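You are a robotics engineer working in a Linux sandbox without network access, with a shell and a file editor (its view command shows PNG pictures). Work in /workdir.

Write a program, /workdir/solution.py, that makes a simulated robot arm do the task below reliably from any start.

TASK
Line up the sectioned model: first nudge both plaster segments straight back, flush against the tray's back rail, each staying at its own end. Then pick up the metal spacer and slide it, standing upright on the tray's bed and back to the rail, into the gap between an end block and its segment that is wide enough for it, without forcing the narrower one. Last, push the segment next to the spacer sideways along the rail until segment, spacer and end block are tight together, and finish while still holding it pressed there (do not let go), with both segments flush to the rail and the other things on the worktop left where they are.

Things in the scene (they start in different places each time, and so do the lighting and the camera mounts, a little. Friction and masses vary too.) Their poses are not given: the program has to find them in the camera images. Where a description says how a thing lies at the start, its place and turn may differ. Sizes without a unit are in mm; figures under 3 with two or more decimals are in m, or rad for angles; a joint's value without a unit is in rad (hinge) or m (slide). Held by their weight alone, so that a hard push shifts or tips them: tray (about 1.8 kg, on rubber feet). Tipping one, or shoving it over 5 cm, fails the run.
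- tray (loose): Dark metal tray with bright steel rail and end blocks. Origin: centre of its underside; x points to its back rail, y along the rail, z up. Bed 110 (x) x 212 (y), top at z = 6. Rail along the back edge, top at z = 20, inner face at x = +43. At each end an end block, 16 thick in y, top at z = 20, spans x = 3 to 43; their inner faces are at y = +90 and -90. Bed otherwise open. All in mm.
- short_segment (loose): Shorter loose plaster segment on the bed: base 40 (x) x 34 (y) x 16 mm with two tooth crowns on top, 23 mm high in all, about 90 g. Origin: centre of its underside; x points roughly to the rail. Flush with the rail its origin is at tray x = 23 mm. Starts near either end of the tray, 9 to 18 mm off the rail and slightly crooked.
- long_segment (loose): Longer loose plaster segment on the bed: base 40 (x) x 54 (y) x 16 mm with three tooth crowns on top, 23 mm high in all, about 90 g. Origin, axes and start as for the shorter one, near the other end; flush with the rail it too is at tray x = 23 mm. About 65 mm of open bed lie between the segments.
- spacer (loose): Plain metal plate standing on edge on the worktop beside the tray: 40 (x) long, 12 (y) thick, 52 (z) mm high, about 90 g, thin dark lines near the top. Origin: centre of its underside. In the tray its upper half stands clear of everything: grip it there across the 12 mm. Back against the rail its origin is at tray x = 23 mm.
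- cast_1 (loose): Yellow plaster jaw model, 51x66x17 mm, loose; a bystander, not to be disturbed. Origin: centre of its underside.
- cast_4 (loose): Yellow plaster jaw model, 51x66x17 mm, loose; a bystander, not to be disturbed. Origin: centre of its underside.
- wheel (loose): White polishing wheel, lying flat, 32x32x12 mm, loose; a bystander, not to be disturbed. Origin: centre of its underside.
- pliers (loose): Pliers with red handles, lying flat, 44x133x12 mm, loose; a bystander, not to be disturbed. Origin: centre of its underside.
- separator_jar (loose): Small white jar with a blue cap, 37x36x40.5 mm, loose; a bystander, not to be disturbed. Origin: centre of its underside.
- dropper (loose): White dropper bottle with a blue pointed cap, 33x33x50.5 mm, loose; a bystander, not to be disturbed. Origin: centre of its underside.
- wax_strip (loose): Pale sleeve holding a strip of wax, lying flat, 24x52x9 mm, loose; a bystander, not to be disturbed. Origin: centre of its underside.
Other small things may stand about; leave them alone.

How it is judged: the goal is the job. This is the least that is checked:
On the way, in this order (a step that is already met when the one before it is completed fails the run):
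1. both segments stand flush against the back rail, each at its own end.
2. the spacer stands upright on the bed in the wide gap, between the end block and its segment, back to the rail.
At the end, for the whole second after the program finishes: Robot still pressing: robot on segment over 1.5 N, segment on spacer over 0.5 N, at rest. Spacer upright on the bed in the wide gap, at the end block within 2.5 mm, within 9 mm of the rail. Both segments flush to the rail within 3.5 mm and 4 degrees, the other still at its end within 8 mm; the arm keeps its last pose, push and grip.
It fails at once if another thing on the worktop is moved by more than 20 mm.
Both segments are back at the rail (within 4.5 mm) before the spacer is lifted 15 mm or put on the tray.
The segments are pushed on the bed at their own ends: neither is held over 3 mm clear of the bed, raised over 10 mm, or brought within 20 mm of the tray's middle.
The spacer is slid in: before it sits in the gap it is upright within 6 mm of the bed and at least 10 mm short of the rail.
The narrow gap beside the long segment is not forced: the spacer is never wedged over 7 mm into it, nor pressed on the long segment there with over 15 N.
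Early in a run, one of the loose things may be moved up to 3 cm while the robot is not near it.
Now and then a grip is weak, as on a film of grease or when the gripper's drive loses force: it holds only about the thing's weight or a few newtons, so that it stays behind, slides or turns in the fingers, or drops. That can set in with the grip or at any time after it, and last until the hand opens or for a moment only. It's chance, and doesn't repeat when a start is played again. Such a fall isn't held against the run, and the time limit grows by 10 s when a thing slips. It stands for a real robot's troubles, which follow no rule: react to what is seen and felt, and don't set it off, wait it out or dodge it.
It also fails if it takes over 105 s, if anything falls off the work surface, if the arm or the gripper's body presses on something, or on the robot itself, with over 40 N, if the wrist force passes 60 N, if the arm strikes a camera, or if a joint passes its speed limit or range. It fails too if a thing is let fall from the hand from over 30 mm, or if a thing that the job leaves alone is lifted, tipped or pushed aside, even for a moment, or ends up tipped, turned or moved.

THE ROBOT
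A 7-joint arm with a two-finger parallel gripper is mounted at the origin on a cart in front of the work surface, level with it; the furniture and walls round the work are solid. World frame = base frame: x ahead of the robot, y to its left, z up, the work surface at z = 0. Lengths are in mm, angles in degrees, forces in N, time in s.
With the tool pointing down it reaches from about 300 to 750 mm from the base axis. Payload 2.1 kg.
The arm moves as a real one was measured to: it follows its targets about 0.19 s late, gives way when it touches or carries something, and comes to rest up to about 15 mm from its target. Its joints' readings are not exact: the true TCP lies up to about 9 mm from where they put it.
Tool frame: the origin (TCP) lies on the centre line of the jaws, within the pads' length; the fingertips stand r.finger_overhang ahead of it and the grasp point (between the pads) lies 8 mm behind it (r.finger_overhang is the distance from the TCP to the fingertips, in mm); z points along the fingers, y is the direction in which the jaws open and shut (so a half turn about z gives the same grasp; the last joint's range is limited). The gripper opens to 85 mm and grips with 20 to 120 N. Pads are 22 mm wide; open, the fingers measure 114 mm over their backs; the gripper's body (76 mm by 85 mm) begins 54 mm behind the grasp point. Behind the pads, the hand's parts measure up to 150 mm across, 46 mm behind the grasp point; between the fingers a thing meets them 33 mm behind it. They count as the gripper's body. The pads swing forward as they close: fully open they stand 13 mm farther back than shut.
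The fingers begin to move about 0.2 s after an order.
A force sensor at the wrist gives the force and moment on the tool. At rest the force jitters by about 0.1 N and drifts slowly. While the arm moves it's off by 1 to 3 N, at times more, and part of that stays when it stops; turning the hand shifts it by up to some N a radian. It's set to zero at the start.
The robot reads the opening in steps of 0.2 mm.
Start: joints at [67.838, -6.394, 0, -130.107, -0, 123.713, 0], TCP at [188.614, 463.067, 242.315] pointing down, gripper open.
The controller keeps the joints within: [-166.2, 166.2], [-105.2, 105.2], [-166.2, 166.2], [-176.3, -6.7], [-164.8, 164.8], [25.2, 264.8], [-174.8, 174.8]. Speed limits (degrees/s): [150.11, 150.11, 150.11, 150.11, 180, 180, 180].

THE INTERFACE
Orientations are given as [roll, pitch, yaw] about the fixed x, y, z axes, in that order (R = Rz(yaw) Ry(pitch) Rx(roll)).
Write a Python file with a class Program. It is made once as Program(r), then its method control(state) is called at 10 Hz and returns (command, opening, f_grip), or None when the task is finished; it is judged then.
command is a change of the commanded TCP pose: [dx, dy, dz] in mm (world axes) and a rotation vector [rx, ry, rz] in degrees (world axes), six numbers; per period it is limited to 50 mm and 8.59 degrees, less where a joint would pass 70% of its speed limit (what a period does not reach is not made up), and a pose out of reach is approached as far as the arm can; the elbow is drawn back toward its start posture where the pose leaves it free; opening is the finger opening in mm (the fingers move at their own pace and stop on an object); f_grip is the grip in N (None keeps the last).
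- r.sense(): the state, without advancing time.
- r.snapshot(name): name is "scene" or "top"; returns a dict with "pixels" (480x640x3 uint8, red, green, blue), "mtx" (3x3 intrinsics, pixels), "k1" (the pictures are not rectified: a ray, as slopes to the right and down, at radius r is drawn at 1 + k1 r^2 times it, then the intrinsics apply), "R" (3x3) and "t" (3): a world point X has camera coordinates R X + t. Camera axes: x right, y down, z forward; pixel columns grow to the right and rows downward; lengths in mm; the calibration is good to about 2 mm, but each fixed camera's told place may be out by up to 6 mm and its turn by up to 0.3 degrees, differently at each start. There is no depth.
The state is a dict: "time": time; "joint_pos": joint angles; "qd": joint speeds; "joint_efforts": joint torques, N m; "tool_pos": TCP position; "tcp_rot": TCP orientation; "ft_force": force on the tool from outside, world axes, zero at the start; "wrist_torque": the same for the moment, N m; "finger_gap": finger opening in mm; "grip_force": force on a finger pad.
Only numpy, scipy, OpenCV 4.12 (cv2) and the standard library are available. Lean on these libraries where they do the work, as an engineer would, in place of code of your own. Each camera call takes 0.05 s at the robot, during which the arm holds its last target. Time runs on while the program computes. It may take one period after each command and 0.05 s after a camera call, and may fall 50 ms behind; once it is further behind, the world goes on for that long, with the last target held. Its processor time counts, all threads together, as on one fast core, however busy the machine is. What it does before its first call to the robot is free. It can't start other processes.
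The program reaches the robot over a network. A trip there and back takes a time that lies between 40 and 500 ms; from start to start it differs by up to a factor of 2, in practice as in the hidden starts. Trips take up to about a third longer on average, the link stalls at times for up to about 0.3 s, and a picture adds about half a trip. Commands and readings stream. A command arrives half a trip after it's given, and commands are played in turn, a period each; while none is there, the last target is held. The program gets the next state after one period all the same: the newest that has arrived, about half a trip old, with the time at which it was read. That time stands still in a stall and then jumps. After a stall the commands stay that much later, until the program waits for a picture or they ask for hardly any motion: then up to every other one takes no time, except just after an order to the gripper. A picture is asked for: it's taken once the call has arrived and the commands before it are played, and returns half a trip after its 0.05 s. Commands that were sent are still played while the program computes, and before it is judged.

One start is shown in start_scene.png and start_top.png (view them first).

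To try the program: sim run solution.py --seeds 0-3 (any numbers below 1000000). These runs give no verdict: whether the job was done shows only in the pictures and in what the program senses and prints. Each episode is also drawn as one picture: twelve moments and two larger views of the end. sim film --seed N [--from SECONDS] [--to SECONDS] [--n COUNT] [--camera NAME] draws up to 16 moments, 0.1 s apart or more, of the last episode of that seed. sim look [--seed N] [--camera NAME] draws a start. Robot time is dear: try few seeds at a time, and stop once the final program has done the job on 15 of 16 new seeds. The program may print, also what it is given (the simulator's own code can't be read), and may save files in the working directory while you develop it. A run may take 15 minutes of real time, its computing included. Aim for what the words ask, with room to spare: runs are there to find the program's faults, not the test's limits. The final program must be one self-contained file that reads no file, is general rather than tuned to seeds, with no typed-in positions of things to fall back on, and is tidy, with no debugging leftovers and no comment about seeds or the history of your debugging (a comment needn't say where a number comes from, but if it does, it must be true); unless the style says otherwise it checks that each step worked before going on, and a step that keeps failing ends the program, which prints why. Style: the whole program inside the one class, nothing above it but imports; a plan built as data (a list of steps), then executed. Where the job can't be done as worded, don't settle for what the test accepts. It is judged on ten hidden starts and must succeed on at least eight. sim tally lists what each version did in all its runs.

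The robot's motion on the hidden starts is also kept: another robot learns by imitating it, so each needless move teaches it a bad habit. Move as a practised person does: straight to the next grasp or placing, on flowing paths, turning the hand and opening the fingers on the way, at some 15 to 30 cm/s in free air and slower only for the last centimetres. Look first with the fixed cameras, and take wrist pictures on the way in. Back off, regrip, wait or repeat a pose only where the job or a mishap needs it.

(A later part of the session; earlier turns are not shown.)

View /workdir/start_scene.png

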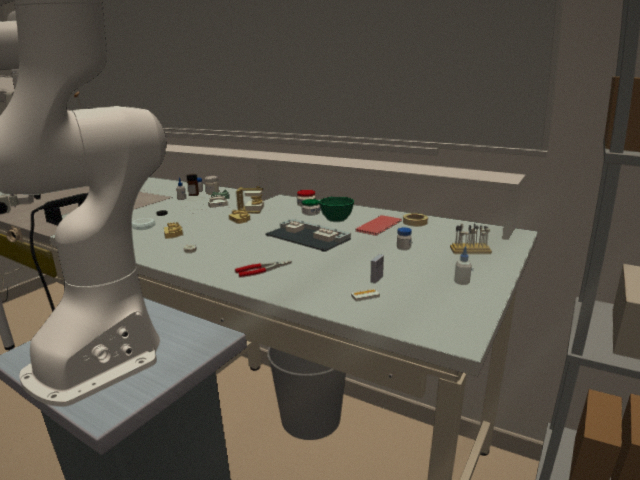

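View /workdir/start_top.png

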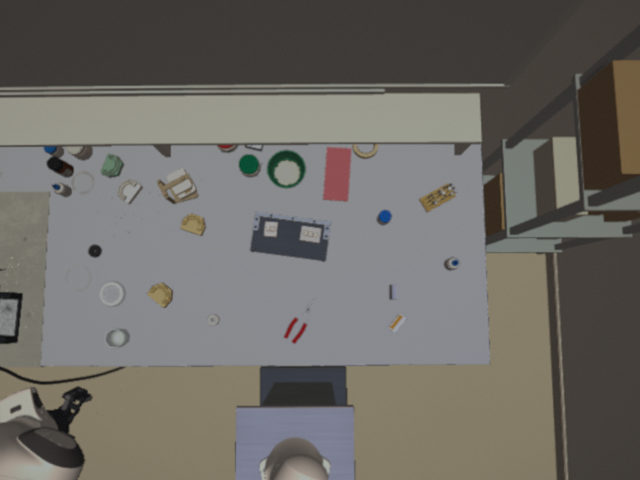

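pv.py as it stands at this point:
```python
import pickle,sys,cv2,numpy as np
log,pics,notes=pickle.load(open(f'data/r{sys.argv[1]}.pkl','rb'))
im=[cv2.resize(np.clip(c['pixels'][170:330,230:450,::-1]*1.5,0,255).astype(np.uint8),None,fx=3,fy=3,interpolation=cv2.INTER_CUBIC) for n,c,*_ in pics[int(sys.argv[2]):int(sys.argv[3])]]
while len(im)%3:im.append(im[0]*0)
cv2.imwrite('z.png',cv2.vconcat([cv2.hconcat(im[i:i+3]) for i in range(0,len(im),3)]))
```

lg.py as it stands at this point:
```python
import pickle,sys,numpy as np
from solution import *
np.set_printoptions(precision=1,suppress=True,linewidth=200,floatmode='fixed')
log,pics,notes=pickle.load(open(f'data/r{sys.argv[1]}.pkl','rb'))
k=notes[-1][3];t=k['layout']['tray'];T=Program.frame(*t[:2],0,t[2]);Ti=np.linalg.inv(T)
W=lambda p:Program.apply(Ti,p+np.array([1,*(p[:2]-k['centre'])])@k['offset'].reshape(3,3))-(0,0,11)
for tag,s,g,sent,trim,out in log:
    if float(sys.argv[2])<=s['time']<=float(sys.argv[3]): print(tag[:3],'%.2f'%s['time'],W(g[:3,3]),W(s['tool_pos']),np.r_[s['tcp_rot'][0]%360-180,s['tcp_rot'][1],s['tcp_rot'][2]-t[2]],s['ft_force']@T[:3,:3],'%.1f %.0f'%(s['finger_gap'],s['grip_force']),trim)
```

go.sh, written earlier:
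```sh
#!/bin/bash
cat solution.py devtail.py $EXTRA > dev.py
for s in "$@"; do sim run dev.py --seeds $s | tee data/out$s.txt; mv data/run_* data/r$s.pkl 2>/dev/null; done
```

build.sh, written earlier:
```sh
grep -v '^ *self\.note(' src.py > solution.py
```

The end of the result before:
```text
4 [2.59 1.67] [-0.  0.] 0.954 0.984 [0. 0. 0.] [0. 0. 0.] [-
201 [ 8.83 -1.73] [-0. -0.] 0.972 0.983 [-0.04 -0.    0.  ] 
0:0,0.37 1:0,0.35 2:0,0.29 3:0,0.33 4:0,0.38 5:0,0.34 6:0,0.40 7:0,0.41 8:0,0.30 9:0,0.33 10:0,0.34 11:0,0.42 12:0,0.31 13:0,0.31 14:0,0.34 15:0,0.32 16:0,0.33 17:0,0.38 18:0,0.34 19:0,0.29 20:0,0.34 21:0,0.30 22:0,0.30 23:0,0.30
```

```bash
cd /workdir; md5sum solution.py; sim run solution.py --seeds 300-307 | grep -v -e drawn -e printed
```

```text
82717fdd7bbeeecf5e3006e580856c20  solution.py
seed 300: ran (28.66 s, 1.14 s of it while the program computed)
  peaks (forces smoothed over 0.04 s; joint_speed as a share of its limit): {'wrist_N': 4.3, 'joint_speed': 0.3}
    Done: pressing with 4.0 N, +1.4 mm from where a tight row is expected to stop the hand.
seed 301: ran (27.47 s, 0.94 s of it while the program computed)
  peaks (forces smoothed over 0.04 s; joint_speed as a share of its limit): {'wrist_N': 4.29, 'joint_speed': 0.18}
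    Done: pressing with 4.2 N, -0.1 mm from where a tight row is expected to stop the hand.
seed 302: ran (29.17 s, 0.85 s of it while the program computed)
  peaks (forces smoothed over 0.04 s; joint_speed as a share of its limit): {'wrist_N': 4.95, 'joint_speed': 0.17}
    Done: pressing with 5.0 N, +0.4 mm from where a tight row is expected to stop the hand.
seed 303: ran (26.29 s, 1.02 s of it while the program computed)
  peaks (forces smoothed over 0.04 s; joint_speed as a share of its limit): {'wrist_N': 4.01, 'joint_speed': 0.26}
    Done: pressing with 3.7 N, -0.9 mm from where a tight row is expected to stop the hand.
seed 304: ran (29.0 s, 0.9 s of it while the program computed)
  peaks (forces smoothed over 0.04 s; joint_speed as a share of its limit): {'wrist_N': 5.1, 'joint_speed': 0.18}
    Done: pressing with 4.9 N, +0.1 mm from where a tight row is expected to stop the hand.
seed 305: ran (27.67 s, 0.92 s of it while the program computed)
  peaks (forces smoothed over 0.04 s; joint_speed as a share of its limit): {'wrist_N': 4.23, 'joint_speed': 0.16}
    Done: pressing with 3.4 N, +1.7 mm from where a tight row is expected to stop the hand.
seed 306: ran (26.07 s, 0.91 s of it while the program computed)
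  peaks (forces smoothed over 0.04 s; joint_speed as a share of its limit): {'wrist_N': 4.5, 'joint_speed': 0.16}
    Done: pressing with 3.9 N, -0.2 mm from where a tight row is expected to stop the hand.
seed 307: ran (37.35 s, 1.43 s of it while the program computed)
  peaks (forces smoothed over 0.04 s; joint_speed as a share of its limit): {'wrist_N': 34.21, 'joint_speed': 0.68}
    Step 'pick': the fingers did not close on the spacer; going on from 'pick'.
    Step 'pick': the spacer is not where it stood; going on from 'search'.
    Step 'pick': the spacer is not where it stood; going on from 'search'.
    Giving up at step 'pick': the spacer is not where it stood.
8 run
```

```bash
cd /workdir; cp pics/film_*_307.png f307.png; EXTRA=f_stop2.py ./go.sh 307 | grep -v -e offset; python3 pv.py 307 0 9; python3 lg.py 307 12 19 | awk 'NR%3==0' | cut -c1-130
```

View /workdir/z.png

View /workdir/f307.png

```text
seed 307: ran (26.56 s, 1.35 s of it while the program computed)
  peaks (forces smoothed over 0.04 s; joint_speed as a share of its limit): {'wrist_N': 19.15, 'joint_speed': 0.48}
  printed:
    0.0 STEP survey
    0.3 picture top [-0. -0.  0.] [0. 0. 0.]
    0.6 picture scene [0. 0. 0.] [0. 0. 0.]
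    0.6 layout {'tray': '[615.4 109.4  11.5]', 'long': '[ 6.6 54.4  2.7]', 'short': '[  6.6 -55.7   3.3]'} [ 430.9 -277.7    0. ] -7.69 [-0.8  5.2] [1.4 6.4]
    0.6 STEP approach
    4.2 picture scene [-0.1  0.3  1.3] [0. 0. 0.]
    4.2 hand seen [-9.9  2.1] 7.20 37.42
    4.2 tray explained 0.98
    4.2 spacer change 0.94 [ 0.1 -0. ] 1.39
    4.2 STEP nudge
    6.4 nudged long True 3.96 [-12.   54.8  13. ] [-2.  -0.5  1.9]
    9.2 nudged short True -0.06 [ -7.9 -54.7  13. ] [-2.1 -0.1  1.8]
    9.2 STEP pick
    12.0 picture top [ 0.3  0.3 -0. ] [ 0.3  0.3 -1.1]
    12.3 picture scene [ 0. -0.  0.] [ 0.3  0.3 -1.1]
    12.3 hand seen [-2.7  0.7] 8.24 43.29
    12.3 spacer change 0.10 [ 0.1 -0.1] 0.21
    12.3 lost candidate [ 416.1 -305.    51.6] 0.00 52.00 401124.00 0.80
    12.3 lost candidate [ 431.1 -302.5  -70.9] 0.00 12.00 173191.42 0.71
    12.3 layout {'tray': '[615.3 109.5  11.5]', 'long': '[22.8 52.9  0.1]', 'short': '[ 22.6 -56.1  -0.2]'} ['-81.57', '16.86']
    15.6 gripped 0.21 0.00 [10.2 -7.1 13.8]
    Step 'pick': the fingers did not close on the spacer; going on from 'pick'.
    17.2 STEP pick
    18.2 picture top [0.2 1.6 2.3] [ 0.  -0.2 -0.9]
    18.6 picture scene [-0.  0. -0.] [ 0.  -0.2 -0.9]
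    18.6 hand seen [ 0.5 -0.1] 9.76 45.45
    18.6 spacer change 0.28 [-26.9 -16.9] 0.68
    Step 'pick': the spacer is not where it stood; going on from 'search'.
    18.6 STEP search
    19.1 picture top [0. 0. 0.] [ 0.  -0.2 -0.9]
    19.5 picture scene [ 0.  0. -0.] [ 0.  -0.2 -0.9]
    21.9 picture top [ 0.7 -0.4  1.4] [ 0.  -0.2 -0.9]
    22.3 picture scene [-0.1 -0.  -1.7] [ 0.  -0.2 -0.9]
    22.3 lost candidate [ 389.  -303.9   55.5] 0.00 52.00 49959.27 0.25
    22.3 lost candidate [ 421.5 -285.9   43.2] 0.00 12.00 136439.40 0.73
    22.3 lost candidate [450.5  38.7 -79.3] 0.00 52.00 24745.45 0.51
    22.3 lost candidate [507.1  82.8   6.2] 0.00 12.00 19290.91 0.68
    22.3 lost candidate [ 260.8 -135.4   24.1] 0.00 52.00 73236.60 0.73
    22.3 lost candidate [ 290.8 -107.4   -6.6] 0.00 12.00 46892.62 0.84
    22.3 ends [121.01480865478516, 138.1925811767578]
    22.3 found [ 403.7 -266.9    6. ] [ 68.4 -72.9   0. ]
    22.3 STEP stand up
seed 307 drawn, picture: /workdir/pics/film_67_307.png
1 run
pic 13.02 [-262.6 -346.2   70.1] [-258.1 -340.1   72.5] [ -0.0  -0.1 -19.3] [ 0.2 -0.4 -0.2] 38.1 0 [ 0.3  0.3 -1.1]
pic 13.32 [-268.6 -354.2   66.9] [-257.9 -340.8   72.0] [ -0.0  -0.2 -14.1] [ 0.2  0.1 -0.6] 38.1 0 [ 0.3  0.3 -1.1]
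pic 13.62 [-274.5 -362.3   63.7] [-264.1 -348.0   69.3] [ 0.0 -0.2  0.0] [ 1.6  0.3 -1.1] 38.1 0 [ 0.3  0.3 -1.1]
pic 13.92 [-277.7 -366.6   52.2] [-270.2 -355.9   66.1] [ 0.1 -0.2 17.4] [-0.3 -0.4 -0.2] 38.1 0 [ 0.3  0.3 -1.1]
pic 14.22 [-277.8 -366.7   32.9] [-273.0 -359.8   64.3] [ 0.1 -0.2 26.0] [ 0.0 -0.2 -0.3] 38.1 0 [ 0.4  0.2 -1.0]
pic 14.52 [-277.8 -366.7   27.0] [-276.5 -364.1   58.3] [ 0.0 -0.3 37.9] [0.2 0.8 0.2] 38.1 0 [ 0.3 -0.1 -0.9]
pic 14.81 [-277.8 -366.7   27.0] [-273.3 -370.0   48.7] [-1.0 -0.5 39.6] [ 0.2 -1.0  8.2] 38.1 4 [ 0.3 -0.1 -0.9]
pic 15.12 [-277.8 -366.7   27.0] [-267.1 -375.7   46.2] [-2.1 -0.5 39.8] [ 1.6 -2.4 10.0] 38.1 5 [ 0.3 -0.1 -0.9]
pic 15.41 [-277.8 -366.7   27.0] [-265.5 -378.1   47.8] [-2.5 -0.4 39.8] [-3.0 -1.3 20.0] 27.7 26 [ 0.3 -0.1 -0.9]
pic 15.72 [-269.1 -375.6   40.8] [-273.3 -371.0   30.6] [-0.5 -0.3 39.7] [-0.6 -0.3 -1.2] 0.0 0 [ 0.3 -0.1 -0.9]
pic 16.02 [-269.1 -375.6   40.8] [-275.8 -368.3   23.8] [ 0.2 -0.3 39.7] [-0.2  0.1 -0.2] 0.0 0 [ 0.3 -0.1 -0.9]
pic 16.32 [-269.1 -375.6   40.8] [-267.3 -375.8   41.7] [-1.6 -0.6 39.8] [0.6 0.5 0.5] 28.4 0 [ 0.3 -0.1 -0.9]
pic 16.62 [-269.1 -375.6   52.6] [-266.8 -376.4   45.3] [-1.7 -0.6 39.8] [-0.1  0.1 -0.1] 38.1 0 [ 0.3 -0.1 -0.9]
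pic 16.92 [-269.1 -375.6   75.0] [-266.8 -376.3   45.3] [-1.7 -0.6 39.8] [ 0.0  0.0 -0.2] 38.1 0 [ 0.3 -0.1 -0.9]
pic 17.23 [-270.7 -373.9   78.0] [-267.1 -375.7   53.1] [-1.5 -0.6 39.8] [ 0.1  0.2 -0.2] 38.1 0 [ 0.3 -0.1 -0.9]
pic 17.52 [-277.4 -367.0   72.3] [-266.5 -375.6   76.8] [-1.7 -0.7 39.8] [ 0.6 -0.3  0.2] 38.1 0 [ 0.2 -0.2 -0.9]
sea 17.81 [-277.3 -360.5   75.3] [-268.8 -373.2   82.2] [-1.4 -0.6 39.8] [0.3 0.0 0.1] 38.1 0 [ 0.0 -0.2 -0.9]
```

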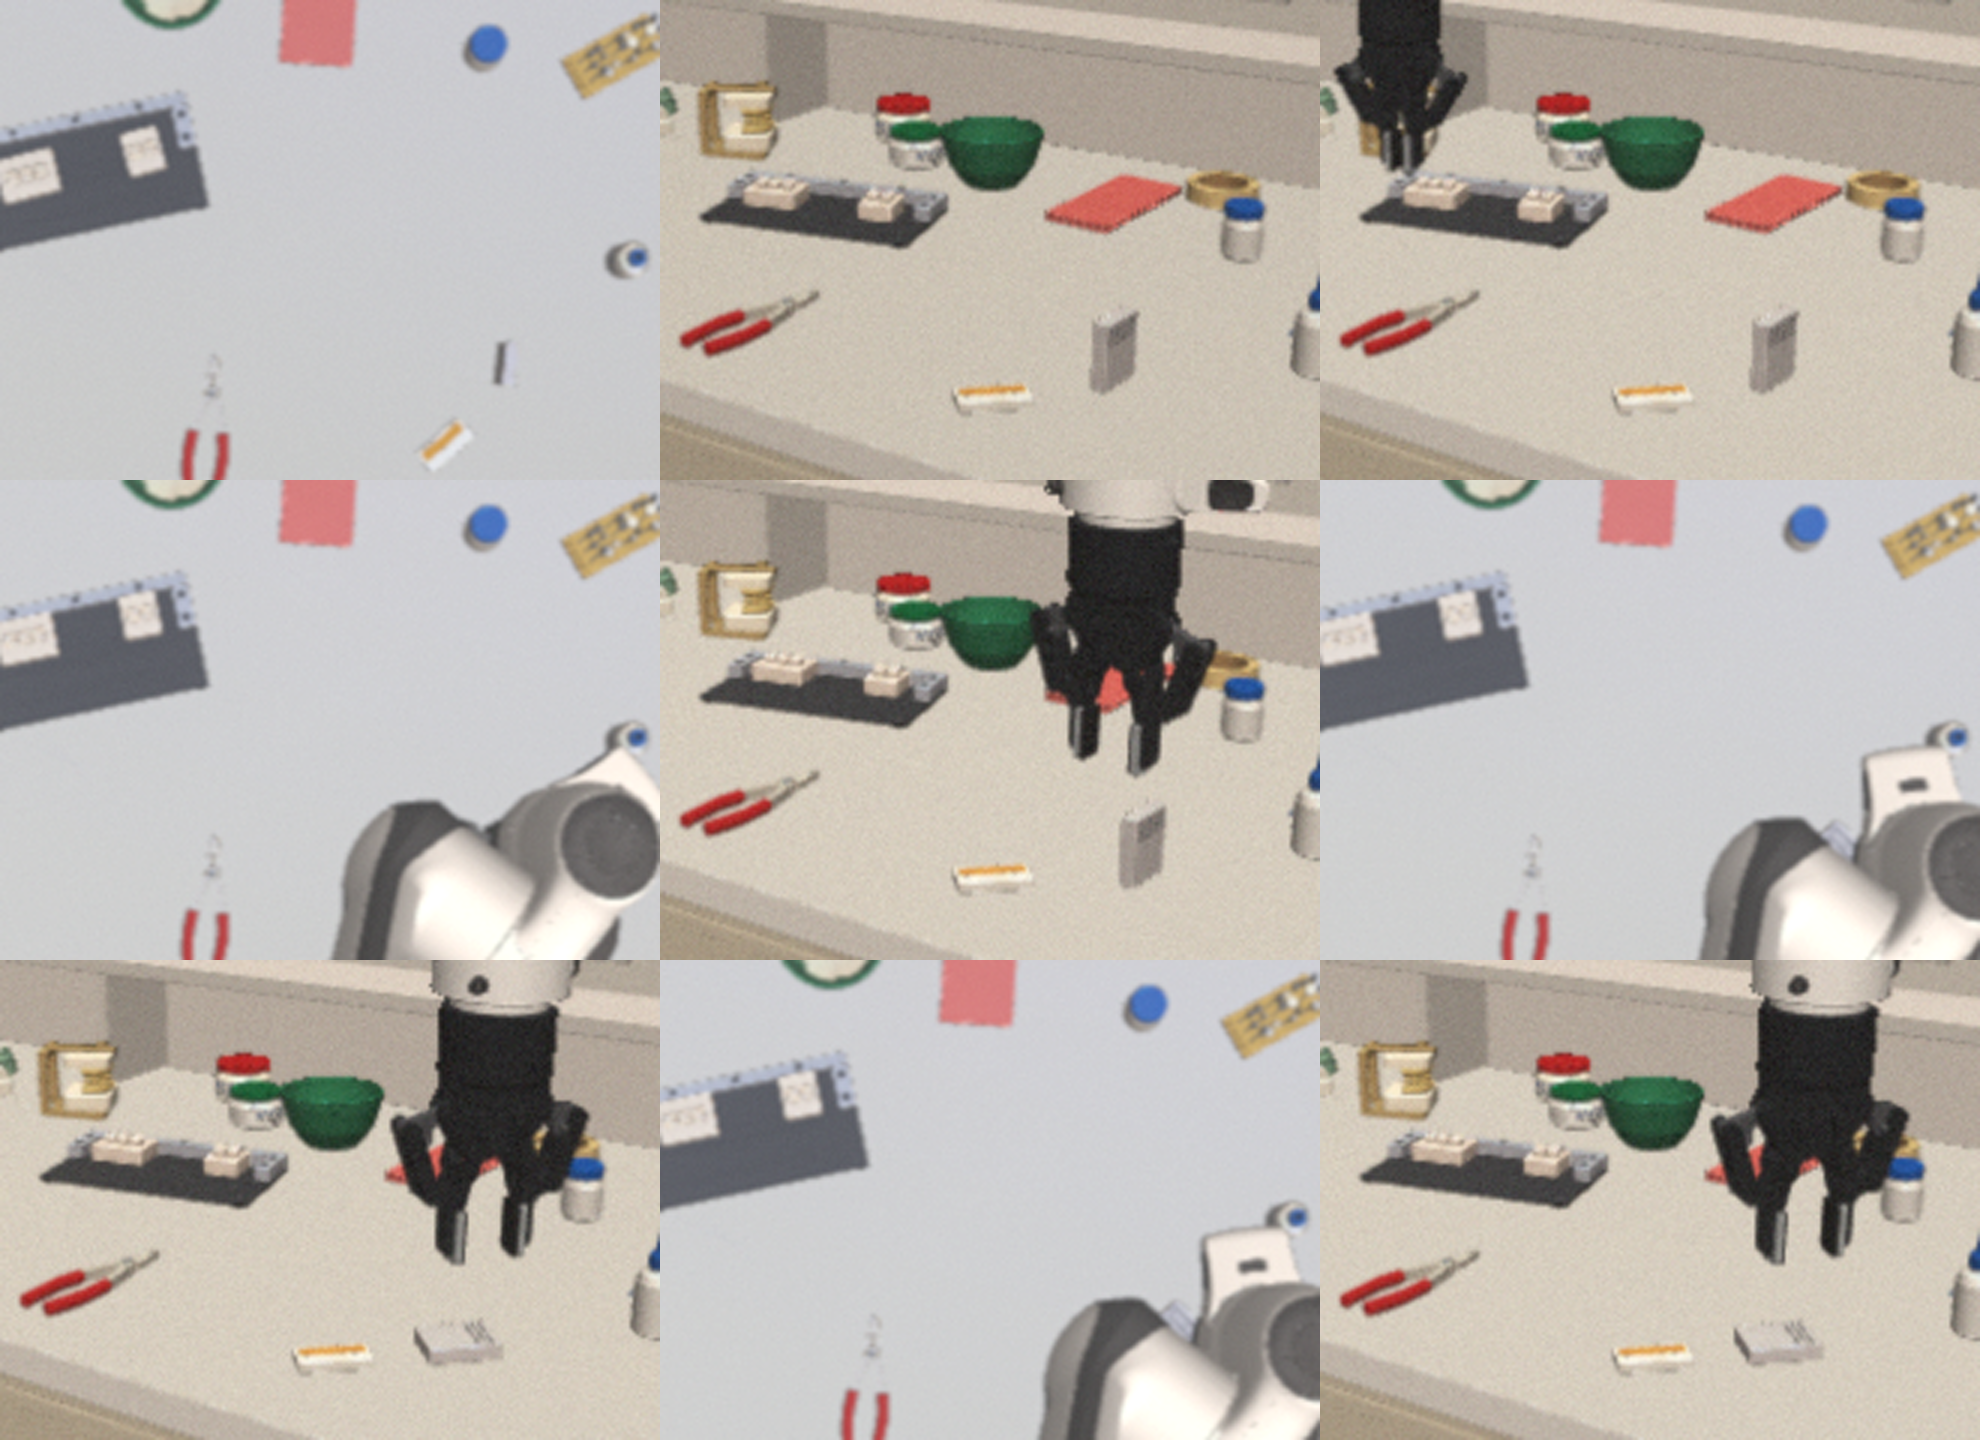

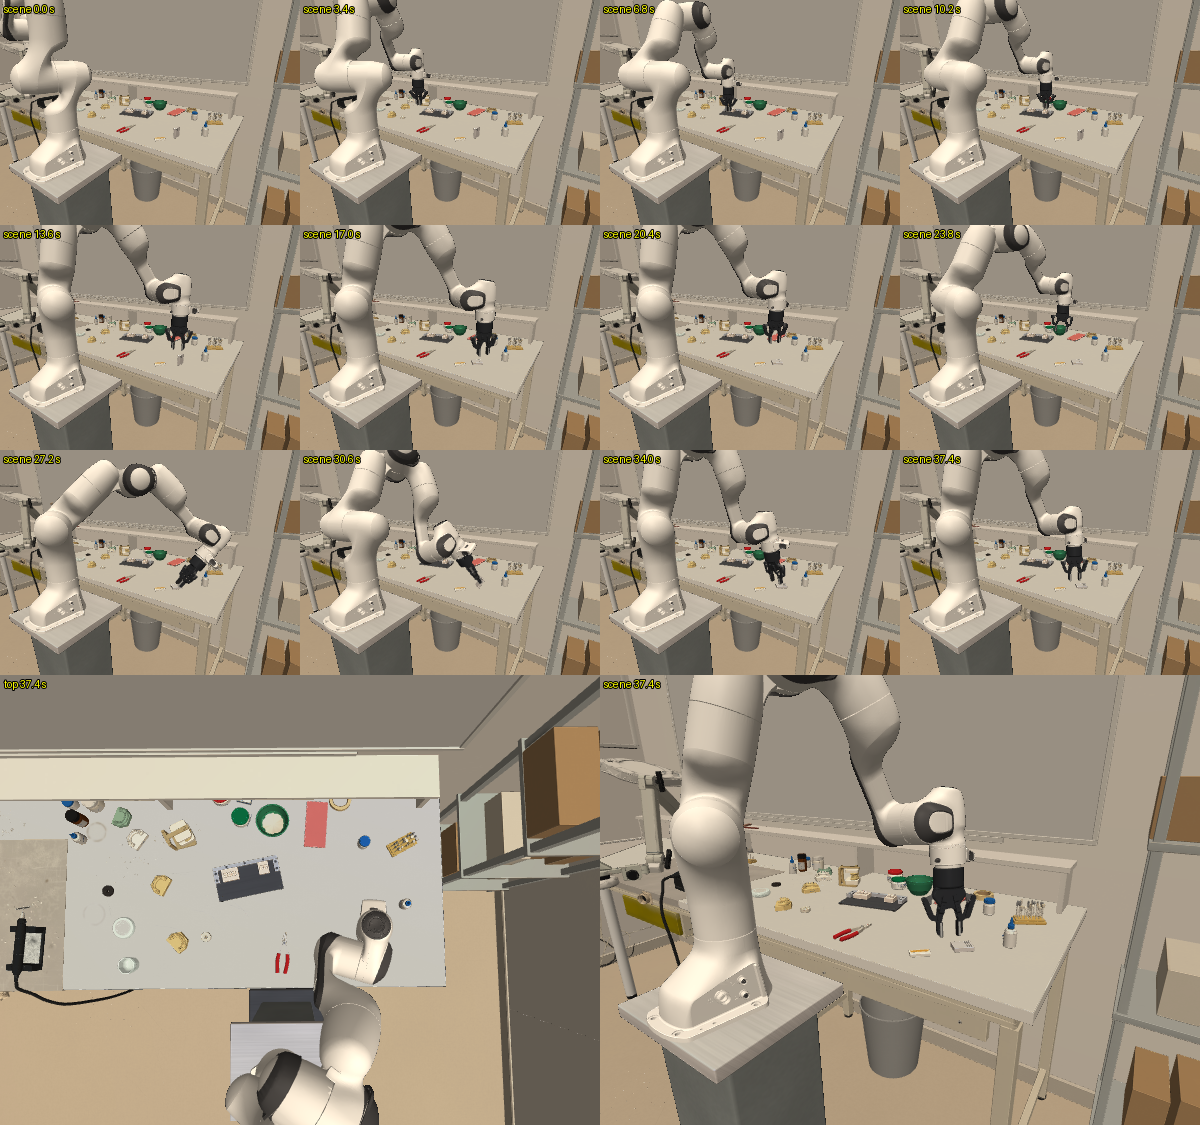

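```bash
cd /workdir && sed -n 1,540p src.py
```

```bash
cd /workdir && sed -n 540,1100p src.py
```

```bash
cd /workdir && cat late.py go.sh build.sh devtail.py pv.py ends.py; ls data; sim tally
```

```text
import cv2
import numpy as np
from scipy.optimize import least_squares
from scipy.spatial.transform import Rotation, Slerp


class Program:
    """Lines up the sectioned model: nudge both segments back, slide the spacer in, press all tight.

    Things are located by fitting rendered box models to the pictures, in the top camera's world.
    The offset between that world and the arm's own readings is learnt on the way, from seeing the
    fingers in the scene camera and from feeling the rail. Poses are 4x4 matrices; lengths are in mm.
    """

    # The things. Places are in the tray's frame.
    BED_Z, BLOCK_Y, FLUSH_X, ENTRY_X = 6.0, 90.0, 23.0, -27.0
    SEGMENT_DEPTH, WIDTH = 40.0, {'short': 34.0, 'long': 54.0}
    SPACER = np.array([40.0, 12.0, 52.0])

    # The hand: sizes, openings, fingertip heights and grip.
    PAD_HALF, FINGER_BACK = 11.0, 12.5
    NUDGE_OPENING, PICK_OPENING, EDGE_OPENING, RELEASE_OPENING = 12.0, 38.0, 56.0, 28.0
    PUSH_Z, GRIP_Z, GRIP_FORCE = 11.5, 27.0, 60.0

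    # Speeds in mm/s and degrees/s, and the time in s over which a path's corners are rounded.
    FAST, BRISK, NEAR, SLOW, TURN_RATE, BLEND = 270.0, 170.0, 90.0, 40.0, 60.0, 0.35

    # The outline of one finger as tapered blocks, the pad first, each between two cross-sections:
    # height above the tip, inner face, outer face, half width, share of the pad's travel it follows.
    FINGER = np.array([[[2.2, 0.0, 6.4, 10.7, 1.0], [40.1, 0.0, 9.3, 9.8, 1.0]],
                       [[8.8, -0.8, 12.8, 6.5, 1.0], [50.7, 1.5, 14.4, 5.4, 1.0]],
                       [[41.6, 4.0, 18.2, 4.1, 1.0], [55.3, 14.7, 31.8, 5.3, 1.0]],
                       [[46.9, 18.4, 30.5, 10.7, 1.0], [92.4, 51.7, 66.2, 12.1, 0.23]],
                       [[41.9, 3.9, 13.9, 10.9, 1.0], [104.6, 1.1, 22.8, 19.2, 0.0]]])

    # The arm, in SI units: modified DH table, and a spring-and-friction model fitted to its motion.
    DH = ((0, .333, 0), (0, 0, -90), (0, .316, 90), (.0825, 0, 90),
          (-.0825, .384, -90), (0, 0, 90), (.088, .107, 90))
    JOINT_STIFFNESS = np.array([35.6, 23.4, 40.5, 21.8, 28.3, 16.5, 8.4])
    FLANGE_STIFFNESS = np.repeat([314.0, 14.4], 3)
    JOINT_FRICTION = np.array([0.68, 1.04, 0.54, 0.55, 0.58, 0.50, 0.27])
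    JOINT_SAG = np.array([-0.17, 1.2, 0.09, -0.55, -0.06, -0.05, 0.03])
    ELBOW_RETURN, PERIOD = 0.09, 0.1
    GIVE = 2.5  # mm that the hand gives way per newton

    CORNERS = np.array([[x, y, z] for x in (0, 1) for y in (0, 1) for z in (0, 1)], float)
    FACES = np.array([[0, 1, 3, 2], [4, 6, 7, 5], [0, 4, 5, 1], [2, 3, 7, 6], [0, 2, 6, 4], [1, 5, 7, 3]])
    BLUR = {'top': 0.78, 'scene': 0.64}  # pixels
    DOWN = np.diag([1.0, -1.0, -1.0, 1.0])

    def __init__(self, r):
        cv2.setNumThreads(1)
        self.r = r
        # A step returns None when it has worked, or else (why not, the step to go on from).
        self.plan = [
            {'name': 'survey', 'do': self.survey, 'tries': 3},
            {'name': 'approach', 'do': self.approach, 'tries': 3},
            {'name': 'nudge', 'do': self.nudge, 'tries': 3},
            {'name': 'search', 'do': self.search, 'tries': 2, 'mishap_only': True},
            {'name': 'stand up', 'do': self.stand_up, 'tries': 3, 'mishap_only': True},
            {'name': 'pick', 'do': self.pick, 'tries': 4},
            {'name': 'carry', 'do': self.carry, 'tries': 4},
            {'name': 'slide', 'do': self.slide, 'tries': 5},
            {'name': 'tighten', 'do': self.tighten, 'tries': 2},
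        ]
        self.state = r.sense()
        self.history = [self.state]
        self.rest_force = self.state['ft_force']
        self.opening = self.state['finger_gap']

        self.goal = self.sent = self.tool()
        self.trail = [self.goal]
        self.joints = np.radians(self.state['joint_pos'])
        self.tool_length = np.linalg.norm(self.goal[:3, 3] / 1000 - self.links(self.joints)[-1, :3, 3])
        self.sliding = np.zeros(7)
        self.trim = np.zeros(3)
        self.delay = 6  # periods from a command to the state that shows it

        self.layout = self.spacer = self.held = self.centre = self.free_spot = self.side = None
        self.tray_shift = self.spacer_shift = self.offset = self.offset_cov = None
        self.backdrop, self.to_nudge, self.sidesteps = {}, [], []
        self.script = self.execute()

    def control(self, state):
        if state['time'] > self.state['time']:
            self.state = state
            self.history = self.history[-10:] + [state]
        return next(self.script, None)

    def execute(self):
        names = [step['name'] for step in self.plan]
        failures = dict.fromkeys(names, 0)
        index, mishap = 0, False
        while index < len(self.plan):
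            step = self.plan[index]
            if step.get('mishap_only') and not mishap:
                index += 1
                continue
            mishap = step.get('mishap_only', False)
            self.note('STEP', step['name'])
            trouble = yield from step['do']()
            if trouble is None:
                index += 1
                continue
            reason, resume = trouble
            failures[step['name']] += 1
            if resume is None or failures[step['name']] >= step['tries']:
                print(f"Giving up at step '{step['name']}': {reason}.")
                return
            print(f"Step '{step['name']}': {reason}; going on from '{resume}'.")
            index, mishap = names.index(resume), True

    # ------------------------------------------------------------------ steps

    def survey(self):
        """Find the tray, the segments and the spacer, and bring the two cameras into agreement."""
        top, scene = self.picture('top'), self.picture('scene')
        trip = (scene['time'] - top['time'] - 0.05) / 1.5
        self.delay = int(np.clip((trip + 0.35) / self.PERIOD, 4, 9))
        layout = self.spot_layout(top)
        if layout is None:
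            yield from self.hold(5)
            return 'the tray with its two segments is not in view', 'survey'
        self.layout = self.fit_layout([top], layout)
        self.tray_shift = self.align(scene, self.layout_boxes(self.layout), np.zeros(2))
        self.spacer = self.spot_spacer(top, self.shifted(scene, self.tray_shift))
        if self.spacer is None:
            yield from self.hold(5)
            return 'the spacer is not in view', 'survey'
        first_look = self.spacer_shift is None
        self.spacer_shift = self.align(scene, self.spacer_boxes(self.spacer), self.tray_shift)
        if first_look and np.linalg.norm(self.spacer_shift - self.tray_shift) > 4.5:
            return 'something may have moved between the two pictures', 'survey'
        self.free_spot = self.spacer[:2, 3]
        self.side = np.sign(self.layout['short'][1])
        self.reset_offset()
        self.to_nudge = self.nearest_first(self.WIDTH)
        self.remember(top, scene)
        self.note('layout', self.layout, self.spacer[:3, 3], self.yaw(self.spacer), self.tray_shift, self.spacer_shift)

    def approach(self):
        """Go over the first segment; there, see where the hand truly is and whether anything has moved."""
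        self.opening = self.NUDGE_OPENING
        hover = self.over_tray(*self.behind(self.to_nudge[0], 13), 48)
        path = [(hover, self.BRISK)]
        if self.distance_to(hover) > 60:
            path.insert(0, (self.raised(self.between(self.goal, hover, 0.8), hover[2, 3] + 45), self.FAST))
        yield from self.move(*path)
        yield from self.hold(3)
        scene = self.picture('scene')
        at_tray = self.shifted(scene, self.tray_shift)
        if not self.calibrate(at_tray):
            return 'the hand cannot be made out', 'approach'
        self.layout = self.follow_layout(at_tray)
        if self.explained(at_tray, self.layout_boxes(self.layout)) < 0.8:
            yield from self.stand_off()
            return 'the tray is no longer as it was seen', 'survey'
        if not self.spacer_in_place(scene):
            spacer = self.spot_spacer(self.picture('top'), self.view_of_spacer(scene))
            self.spacer = self.spacer if spacer is None else spacer

    def nudge(self):
        """Push each segment straight back with the fingertips until the rail is felt."""
        back = self.tray()[:3, 0]
        stop = self.FLUSH_X - self.SEGMENT_DEPTH / 2 - self.PAD_HALF
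        while self.to_nudge:
            name = self.to_nudge[0]
            hand = self.hand_on_tray()
            if hand[2] > 30:
                x, y = self.behind(name, 13)
                path, end = [(self.over_tray(x, y, 36), self.NEAR)], stop - 1
            else:
                x, y = self.behind(name, 9)
                x, end = min(x, hand[0] - 10), stop + 2
                path = [(self.over_tray(x, hand[1], self.PUSH_Z + 3), self.NEAR),
                        (self.over_tray(x, y + 0.15 * (hand[1] - y), self.PUSH_Z + 3), self.BRISK)]
            yield from self.move(*path, (self.over_tray(x, y, self.PUSH_Z), 60),
                                 (self.over_tray(end, y, self.PUSH_Z), self.SLOW), until=self.bumped)
            firm = yield from self.press(self.over_tray(stop + 12, y, self.PUSH_Z), back, 2.0)
            error = stop - self.hand_on_tray()[0]
            self.note('nudged', name, firm, error, self.hand_on_tray(), self.force())
            if not firm or error > 12 or abs(self.hand_on_tray()[1] - y) > 6:
                self.relax()
                yield from self.move((self.over_tray(x, self.hand_on_tray()[1], 48), self.NEAR))
                return f'the {name} segment did not come up against the rail', 'approach'
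            self.learn_offset([back], [error], [0.4])
            self.layout[name] = np.array([self.FLUSH_X, y, 0.0])
            self.to_nudge.pop(0)

    def search(self):
        """Find a lost spacer, standing or lying; if the arm hides it, draw the arm back and look again."""
        for drawn_back in (False, True):
            if drawn_back:
                yield from self.stand_off()
            top, scene = self.picture('top'), self.picture('scene')
            spacer = self.spot_lost_spacer(top, scene, (self.centre + self.free_spot) / 2, 330)
            if spacer is None:
                continue
            if self.upright(spacer) or not top['hidden'][self.region(top, self.spacer_boxes(spacer), 0)].any():
                self.spacer = spacer
                self.note('found', spacer[:3, 3], spacer[:3, 2] * 100)
                return None
        return 'the spacer is nowhere to be seen', 'search'

    def stand_up(self):
        """Take a spacer that lies flat by its edges, the hand leaning over it, and turn it on to its foot."""
        if self.upright(self.spacer):
            return None
        heading = np.degrees(np.arctan2(self.spacer[1, 2], self.spacer[0, 2]))
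        tip = self.apply(self.spacer, (0, 0, 29)) + (0, 0, 3)
        lean = self.frame(*tip, heading) @ self.tilt('y', 40)
        grasp = self.target(lean @ self.frame(0, 0, self.r.finger_overhang, self.half_turn(heading)) @ self.DOWN)
        self.opening = self.EDGE_OPENING
        yield from self.move((self.raised(grasp, grasp[2, 3] + 80), self.FAST),
                             (self.raised(grasp, grasp[2, 3] + 20), self.NEAR), (grasp, self.SLOW), until=self.bumped)
        yield from self.hold(2)
        yield from self.jaws(0.0)
        if not self.holding(self.SPACER[0]):
            yield from self.let_go(self.EDGE_OPENING)
            return 'the fingers did not close on the lying spacer', 'search'
        held = np.linalg.inv(self.hand()) @ self.spacer
        held[1, 3] = 0
        standing = self.frame(*self.free_spot, 0, self.yaw(self.spacer))
        place = self.target(standing @ np.linalg.inv(held))
        z = place[2, 3]
        yield from self.move((self.raised(self.goal, z + 35), self.NEAR), (self.raised(place, z + 35), self.BRISK),
                             (self.raised(place, z + 10), 60), (self.raised(place, z - 6), 25),
                             until=lambda: not self.holding(self.SPACER[0]))
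        yield from self.hold(self.delay)
        kept = self.holding(self.SPACER[0])
        self.spacer = standing
        yield from self.let_go(self.EDGE_OPENING)
        return None if kept else ('the spacer slipped out while being turned', 'search')

    def pick(self):
        """Go over the spacer, make sure from there that both segments are flush, and grip its upper half."""
        hover = self.at_spacer(self.SPACER[2] + 20)
        path = [(hover, self.BRISK)]
        if self.distance_to(hover) > 60:
            path[:0] = [(self.raised(self.between(self.goal, hover, share), hover[2, 3] + 12), self.FAST)
                        for share in (0.3, 0.8)]
        hand = self.hand_on_tray()
        if hand[2] < 25:
            path.insert(0, (self.over_tray(hand[0] - 8, hand[1], 45), 130))
        yield from self.move(*path, opening=(self.PICK_OPENING, len(path) // 2))
        yield from self.hold(1)
        top, scene = self.picture('top'), self.picture('scene')
        self.remember_tray(top, scene)
        self.calibrate(self.view_of_spacer(scene))
        if not self.spacer_in_place(scene):
            spacer = self.spot_lost_spacer(top, scene, self.spacer[:2, 3], 80)
            if spacer is None or not self.upright(spacer) or np.linalg.norm((spacer - self.spacer)[:3, 3]) > 45:
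                return 'the spacer is not where it stood', 'search'
            self.spacer = self.spacer if self.alike(spacer, self.spacer) else spacer
        if not self.support(self.spacer[:3, 3]):
            self.layout = self.fit_layout([top, self.shifted(scene, self.tray_shift)], self.layout)
            self.note('layout', self.layout, self.gap())
            self.to_nudge = self.nearest_first(name for name in self.WIDTH if not self.flush(name, top))
            if self.to_nudge:
                return 'a segment is not flush with the rail', 'approach'
            if self.gap()[1] < self.SPACER[1] + 1:
                return 'neither gap is wide enough for the spacer', None
        clear = yield from self.move((self.at_spacer(self.SPACER[2] + 10), 60), (self.at_spacer(self.GRIP_Z), 70),
                                     until=self.bumped)
        yield from self.hold(1)
        if clear:
            yield from self.jaws(0.0)
        self.note('gripped', self.state['finger_gap'], self.state['grip_force'], self.tool()[:3, 3] - self.goal[:3, 3])
        if not self.holding():
            yield from self.let_go()
            return 'the fingers did not close on the spacer', 'pick'
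        x, _, z = self.apply(np.linalg.inv(self.hand()), self.spacer[:3, 3])
        self.held = self.frame(x, 0, z, 0) @ self.DOWN

    def carry(self):
        """Bring the spacer in front of the wide gap, just over the bed, and see how it sits in the fingers."""
        y = self.gap()[0]
        start = self.spacer_on_tray()
        if abs(start[1] - y) < 5 and self.support(self.spacer[:3, 3]):
            return None
        lift = self.goal[2, 3] + 36
        side = np.sign(start[1] - y)
        path = [(self.raised(self.goal, lift), 110)]
        if abs(start[1]) > 140 and start[1] * y < 0:
            path.append((self.raised(self.with_spacer(self.ENTRY_X - 5, 115 * side, 0), lift), 220))
        path += [(self.raised(self.with_spacer(self.ENTRY_X - 4, y + 22 * side, 0), lift - 4), 220),
                 (self.with_spacer(self.ENTRY_X, y, self.BED_Z + 9), 80)]
        yield from self.move(*path, until=lambda: not self.holding())
        yield from self.hold(3)
        scene = self.shifted(self.picture('scene'), self.tray_shift) if self.holding() else None
        if not self.holding():
            yield from self.let_go()
            return 'the spacer slipped out of the fingers', 'search'
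        self.calibrate(scene, holding=True)
        if self.slipped(scene):
            yield from self.move((self.with_spacer(self.ENTRY_X, y, self.BED_Z), 30))
            yield from self.press(self.with_spacer(self.ENTRY_X, y, self.BED_Z - 8), np.array([0, 0, -1.0]), 1.5)
            yield from self.leave_on_bed()
            return 'the spacer has moved in the fingers', 'pick'

    def slide(self):
        """Stand the spacer on the bed and slide it through the gap until the rail is felt."""
        back, middle = self.tray()[:3, 0], self.gap()[0]
        x, _, height = self.spacer_on_tray()
        if height > self.BED_Z + 4:
            x = min(x, self.ENTRY_X)
        y, z = middle + (self.sidesteps.pop(0) if self.sidesteps else 0), self.BED_Z - 1
        end = self.FLUSH_X + 1
        path = [(self.with_spacer(min(x + ahead, end), y, level), speed) for ahead, level, speed in
                ((1, min(height, z + 3), 30), (4, z, 20), (13, z, 20), (np.inf, z, 32))]
        yield from self.move(*path, until=lambda: not self.holding() or
                             self.force() @ back < -2.2 and self.spacer_on_tray()[2] < z + 3)
        firm = self.holding() and (yield from self.press(self.with_spacer(end + 6, y, z), back, 1.8))
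        self.note('slid', firm, self.spacer_on_tray(), y, self.force())
        self.relax()
        if firm and self.holding() and abs(self.spacer_on_tray()[0] - self.FLUSH_X) < 5:
            return None
        yield from self.hold(3)
        scene = self.shifted(self.picture('scene'), self.tray_shift)
        if not self.holding():
            yield from self.let_go()
            return 'the spacer slipped out of the fingers', 'search'
        self.calibrate(scene, holding=True)
        self.follow_tray(scene)
        slipped = self.slipped(scene)
        x, y, _ = self.spacer_on_tray()
        self.note('seen at', self.spacer_on_tray(), slipped)
        if x > self.FLUSH_X - 4:
            print('The rail was not felt where expected, but the spacer is seen to stand at it.')
            return None
        if slipped:
            yield from self.leave_on_bed()
            return 'the spacer has moved in the fingers', 'pick'
        towards = 1 if middle > y else -1
        self.sidesteps = self.sidesteps or [1.5 * towards, -3.0 * towards, 4.0 * towards]
        yield from self.move((self.with_spacer(self.ENTRY_X, y, self.BED_Z + 2), self.SLOW))
        yield from self.hold(self.delay)
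        return 'the spacer caught on its way into the gap', 'slide'

    def tighten(self):
        """Let go, step over the short segment and press it along the rail against the spacer."""
        hand = self.hand_on_tray()
        x, over = self.FLUSH_X - 1.5, self.BED_Z + self.SPACER[2] + 16
        start = self.layout['short'][1] - self.side * (self.WIDTH['short'] / 2 + self.FINGER_BACK + 10)
        tight = self.side * (self.BLOCK_Y - self.SPACER[1] - self.WIDTH['short'] - self.FINGER_BACK)
        if abs(hand[1]) < self.BLOCK_Y / 2:  # a second try: only back off
            path = [(self.over_tray(x, start, hand[2]), self.SLOW)]
        else:
            self.opening = self.RELEASE_OPENING
            yield from self.hold(3)
            path = [(self.over_tray(hand[0], hand[1], over), 110), (self.over_tray(x, start, over - 6), 150),
                    (self.over_tray(x, start, 28), 110)]
        yield from self.move(*path, (self.over_tray(x, start, self.PUSH_Z), 55),
                             (self.over_tray(x + 1, tight + 3 * self.side, self.PUSH_Z), 30),
                             opening=(0.0, 1), until=self.bumped)
        along = self.side * self.tray()[:3, 1]
        firm = yield from self.press(self.over_tray(x + 1, tight + 6 * self.side, self.PUSH_Z), along, 3.2)
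        yield from self.hold(self.delay)
        error = self.side * (self.hand_on_tray()[1] - tight)
        self.note('tight', firm, error, self.hand_on_tray(), self.force() @ self.tray()[:3, :3])
        push = -self.force() @ along
        if not firm or abs(error) > 4.5 or push < 2.2:
            return 'segment, spacer and end block did not close up', 'tighten'
        print(f'Done: pressing with {push:.1f} N, {error:+.1f} mm from where a tight row is expected to stop the hand.')

    # ------------------------------------------------------------------ actions after a mishap

    def let_go(self, opening=PICK_OPENING):
        self.relax()
        yield from self.jaws(opening)
        yield from self.move((self.raised(self.goal, max(self.goal[2, 3], self.SPACER[2] + 38)), self.NEAR))

    def leave_on_bed(self):
        self.spacer = self.tray() @ self.frame(*self.spacer_on_tray()[:2], self.BED_Z, 0)
        yield from self.let_go()

    def stand_off(self):
        """Draw the hand back toward the base, out of both cameras' way."""
        near = 340 * self.centre / np.linalg.norm(self.centre)
        yield from self.move((self.frame(*near, 170, self.layout['tray'][2]) @ self.DOWN, self.FAST))
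        yield from self.hold(2)

    # ------------------------------------------------------------------ places and checks

    def tray(self):
        x, y, yaw = self.layout['tray']
        return self.frame(x, y, 0, yaw)

    def behind(self, name, clearance):
        """Where the fingers stand before they push a segment."""
        x, y, _ = self.layout[name]
        return x - self.SEGMENT_DEPTH / 2 - self.PAD_HALF - clearance, y

    def gap(self):
        """Middle and width of the gap between the short segment and its end block."""
        edge = abs(self.layout['short'][1]) + self.WIDTH['short'] / 2
        return self.side * (edge + self.BLOCK_Y) / 2, self.BLOCK_Y - edge

    def flush(self, name, top):
        """Whether a segment was seen at the rail; its turn is less sure where the arm hid it from above."""
        x, y, yaw = self.layout[name]
        u, v = self.project(top, self.apply(self.tray(), (x, y, 22))).astype(int)
        return x > self.FLUSH_X - 2.5 and abs(yaw) < (6 if top['hidden'][v, u] else 3.5)

    def support(self, point):
        """Height of the bed or the worktop under a point."""
        x, y, _ = self.apply(np.linalg.inv(self.tray()), point)
        return self.BED_Z if abs(x) < 55 and abs(y) < 106 else 0.0

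    def nearest_first(self, names):
        return sorted(names, key=lambda name: abs(self.layout[name][1] - self.hand_on_tray()[1]))

    def half_turn(self, yaw):
        """The half turns that bring a grasp closest to the tray's direction."""
        return 180 * round((self.layout['tray'][2] - yaw) / 180)

    def distance_to(self, pose):
        return np.linalg.norm(pose[:2, 3] - self.goal[:2, 3])

    def target(self, hand):
        """The pose, in the arm's own readings, that puts the hand truly at the given pose."""
        return self.frame(*-self.offset_at(hand[:3, 3]), 0) @ hand

    def over_tray(self, x, y, tip):
        return self.target(self.tray() @ self.frame(x, y, tip + self.r.finger_overhang, 0) @ self.DOWN)

    def at_spacer(self, tip):
        turn = self.half_turn(self.yaw(self.spacer))
        return self.target(self.spacer @ self.frame(0, 0, tip + self.r.finger_overhang, turn) @ self.DOWN)

    def with_spacer(self, x, y, z):
        return self.target(self.tray() @ self.frame(x, y, z, 0) @ np.linalg.inv(self.held))

    def tool(self):
        """The hand's pose as the arm reads it."""
        pose = self.frame(*self.state['tool_pos'], 0)
        pose[:3, :3] = Rotation.from_euler('xyz', self.state['tcp_rot'], degrees=True).as_matrix()
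        return pose

    def hand(self):
        """The hand's true pose, as far as it is known."""
        return self.frame(*self.offset_at(self.state['tool_pos']), 0) @ self.tool()

    def hand_on_tray(self):
        return self.apply(np.linalg.inv(self.tray()) @ self.hand(), (0, 0, self.r.finger_overhang))

    def spacer_on_tray(self):
        return (np.linalg.inv(self.tray()) @ self.hand() @ self.held)[:3, 3]

    def holding(self, width=SPACER[1]):
        return abs(self.state['finger_gap'] - width) < 4.5

    def force(self):
        return self.state['ft_force'] - self.rest_force

    def bumped(self):
        return np.linalg.norm(self.force()) > 7

    # ------------------------------------------------------------------ offset of the arm's readings

    def reset_offset(self):
        """The offset is a shift plus a slope in x and y; a turn about the base is its likeliest slope."""
        self.centre = self.layout['tray'][:2].copy()
        turn = np.array([-self.centre[1], self.centre[0], 0, 0, 1, 0, -1, 0, 0])
        self.offset = np.zeros(9)
        self.offset_cov = np.diag([5.0, 5.0, 3.0] + [0.004] * 6) ** 2 + 0.01 ** 2 * np.outer(turn, turn)

    def offset_at(self, point):
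        return np.array([1, *(point[:2] - self.centre)]) @ self.offset.reshape(3, 3)

    def learn_offset(self, directions, errors, sigmas):
        """Kalman update: the hand is truly `errors` farther along `directions` than it was believed to be."""
        rows = np.kron([[1, *(self.state['tool_pos'][:2] - self.centre)]], directions)
        gain = self.offset_cov @ rows.T @ np.linalg.inv(rows @ self.offset_cov @ rows.T + np.diag(sigmas) ** 2)
        self.offset = self.offset + gain @ errors
        self.offset_cov = self.offset_cov - gain @ rows @ self.offset_cov

    # ------------------------------------------------------------------ geometry

    @staticmethod
    def frame(x, y, z, yaw):
        c, s = np.cos(np.radians(yaw)), np.sin(np.radians(yaw))
        return np.array([[c, -s, 0, x], [s, c, 0, y], [0, 0, 1, z], [0, 0, 0, 1.0]])

    @staticmethod
    def tilt(axis, angle):
        pose = np.eye(4)
        pose[:3, :3] = Rotation.from_euler(axis, angle, degrees=True).as_matrix()
        return pose

    @staticmethod
    def yaw(pose):
        return np.degrees(np.arctan2(pose[1, 0], pose[0, 0]))

    @staticmethod
    def upright(pose):
        return pose[2, 2] > 0.7

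    def alike(self, a, b):
        """Whether two poses of the standing spacer agree within what the pictures can tell."""
        return np.linalg.norm((a - b)[:3, 3]) < 3.5 and abs((self.yaw(a) - self.yaw(b) + 90) % 180 - 90) < 8

    @staticmethod
    def apply(pose, points):
        return np.asarray(points, float) @ pose[:3, :3].T + pose[:3, 3]

    @staticmethod
    def raised(pose, z):
        pose = pose.copy()
        pose[2, 3] = z
        return pose

    @staticmethod
    def between(a, b, share):
        pose = a + share * (b - a)
        pose[:3, :3] = Slerp([0, 1], Rotation.from_matrix([a[:3, :3], b[:3, :3]]))(share).as_matrix()
        return pose

    @staticmethod
    def twist(a, b):
        return np.r_[b[:3, 3] - a[:3, 3], Rotation.from_matrix(b[:3, :3] @ a[:3, :3].T).as_rotvec()]

    # ------------------------------------------------------------------ motion

    def links(self, joints):
        pose, poses = np.eye(4), []
        for (a, d, alpha), angle in zip(self.DH, joints):
            ca, sa = np.cos(np.radians(alpha)), np.sin(np.radians(alpha))
            c, s = np.cos(angle), np.sin(angle)
            pose = pose @ [[c, -s, 0, a], [s * ca, c * ca, -sa, -sa * d], [s * sa, c * sa, ca, ca * d], [0, 0, 0, 1]]
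            poses.append(pose)
        return np.array(poses)

    def kinematics(self, joints, length):
        """Pose and Jacobian, in metres, of the point `length` ahead of the flange."""
        links = self.links(joints)
        pose = links[-1] @ self.frame(0, 0, length, 0)
        axes = links[:, :3, 2]
        return pose, np.r_[np.cross(axes, pose[:3, 3] - links[:, :3, 3]).T, axes.T]
```

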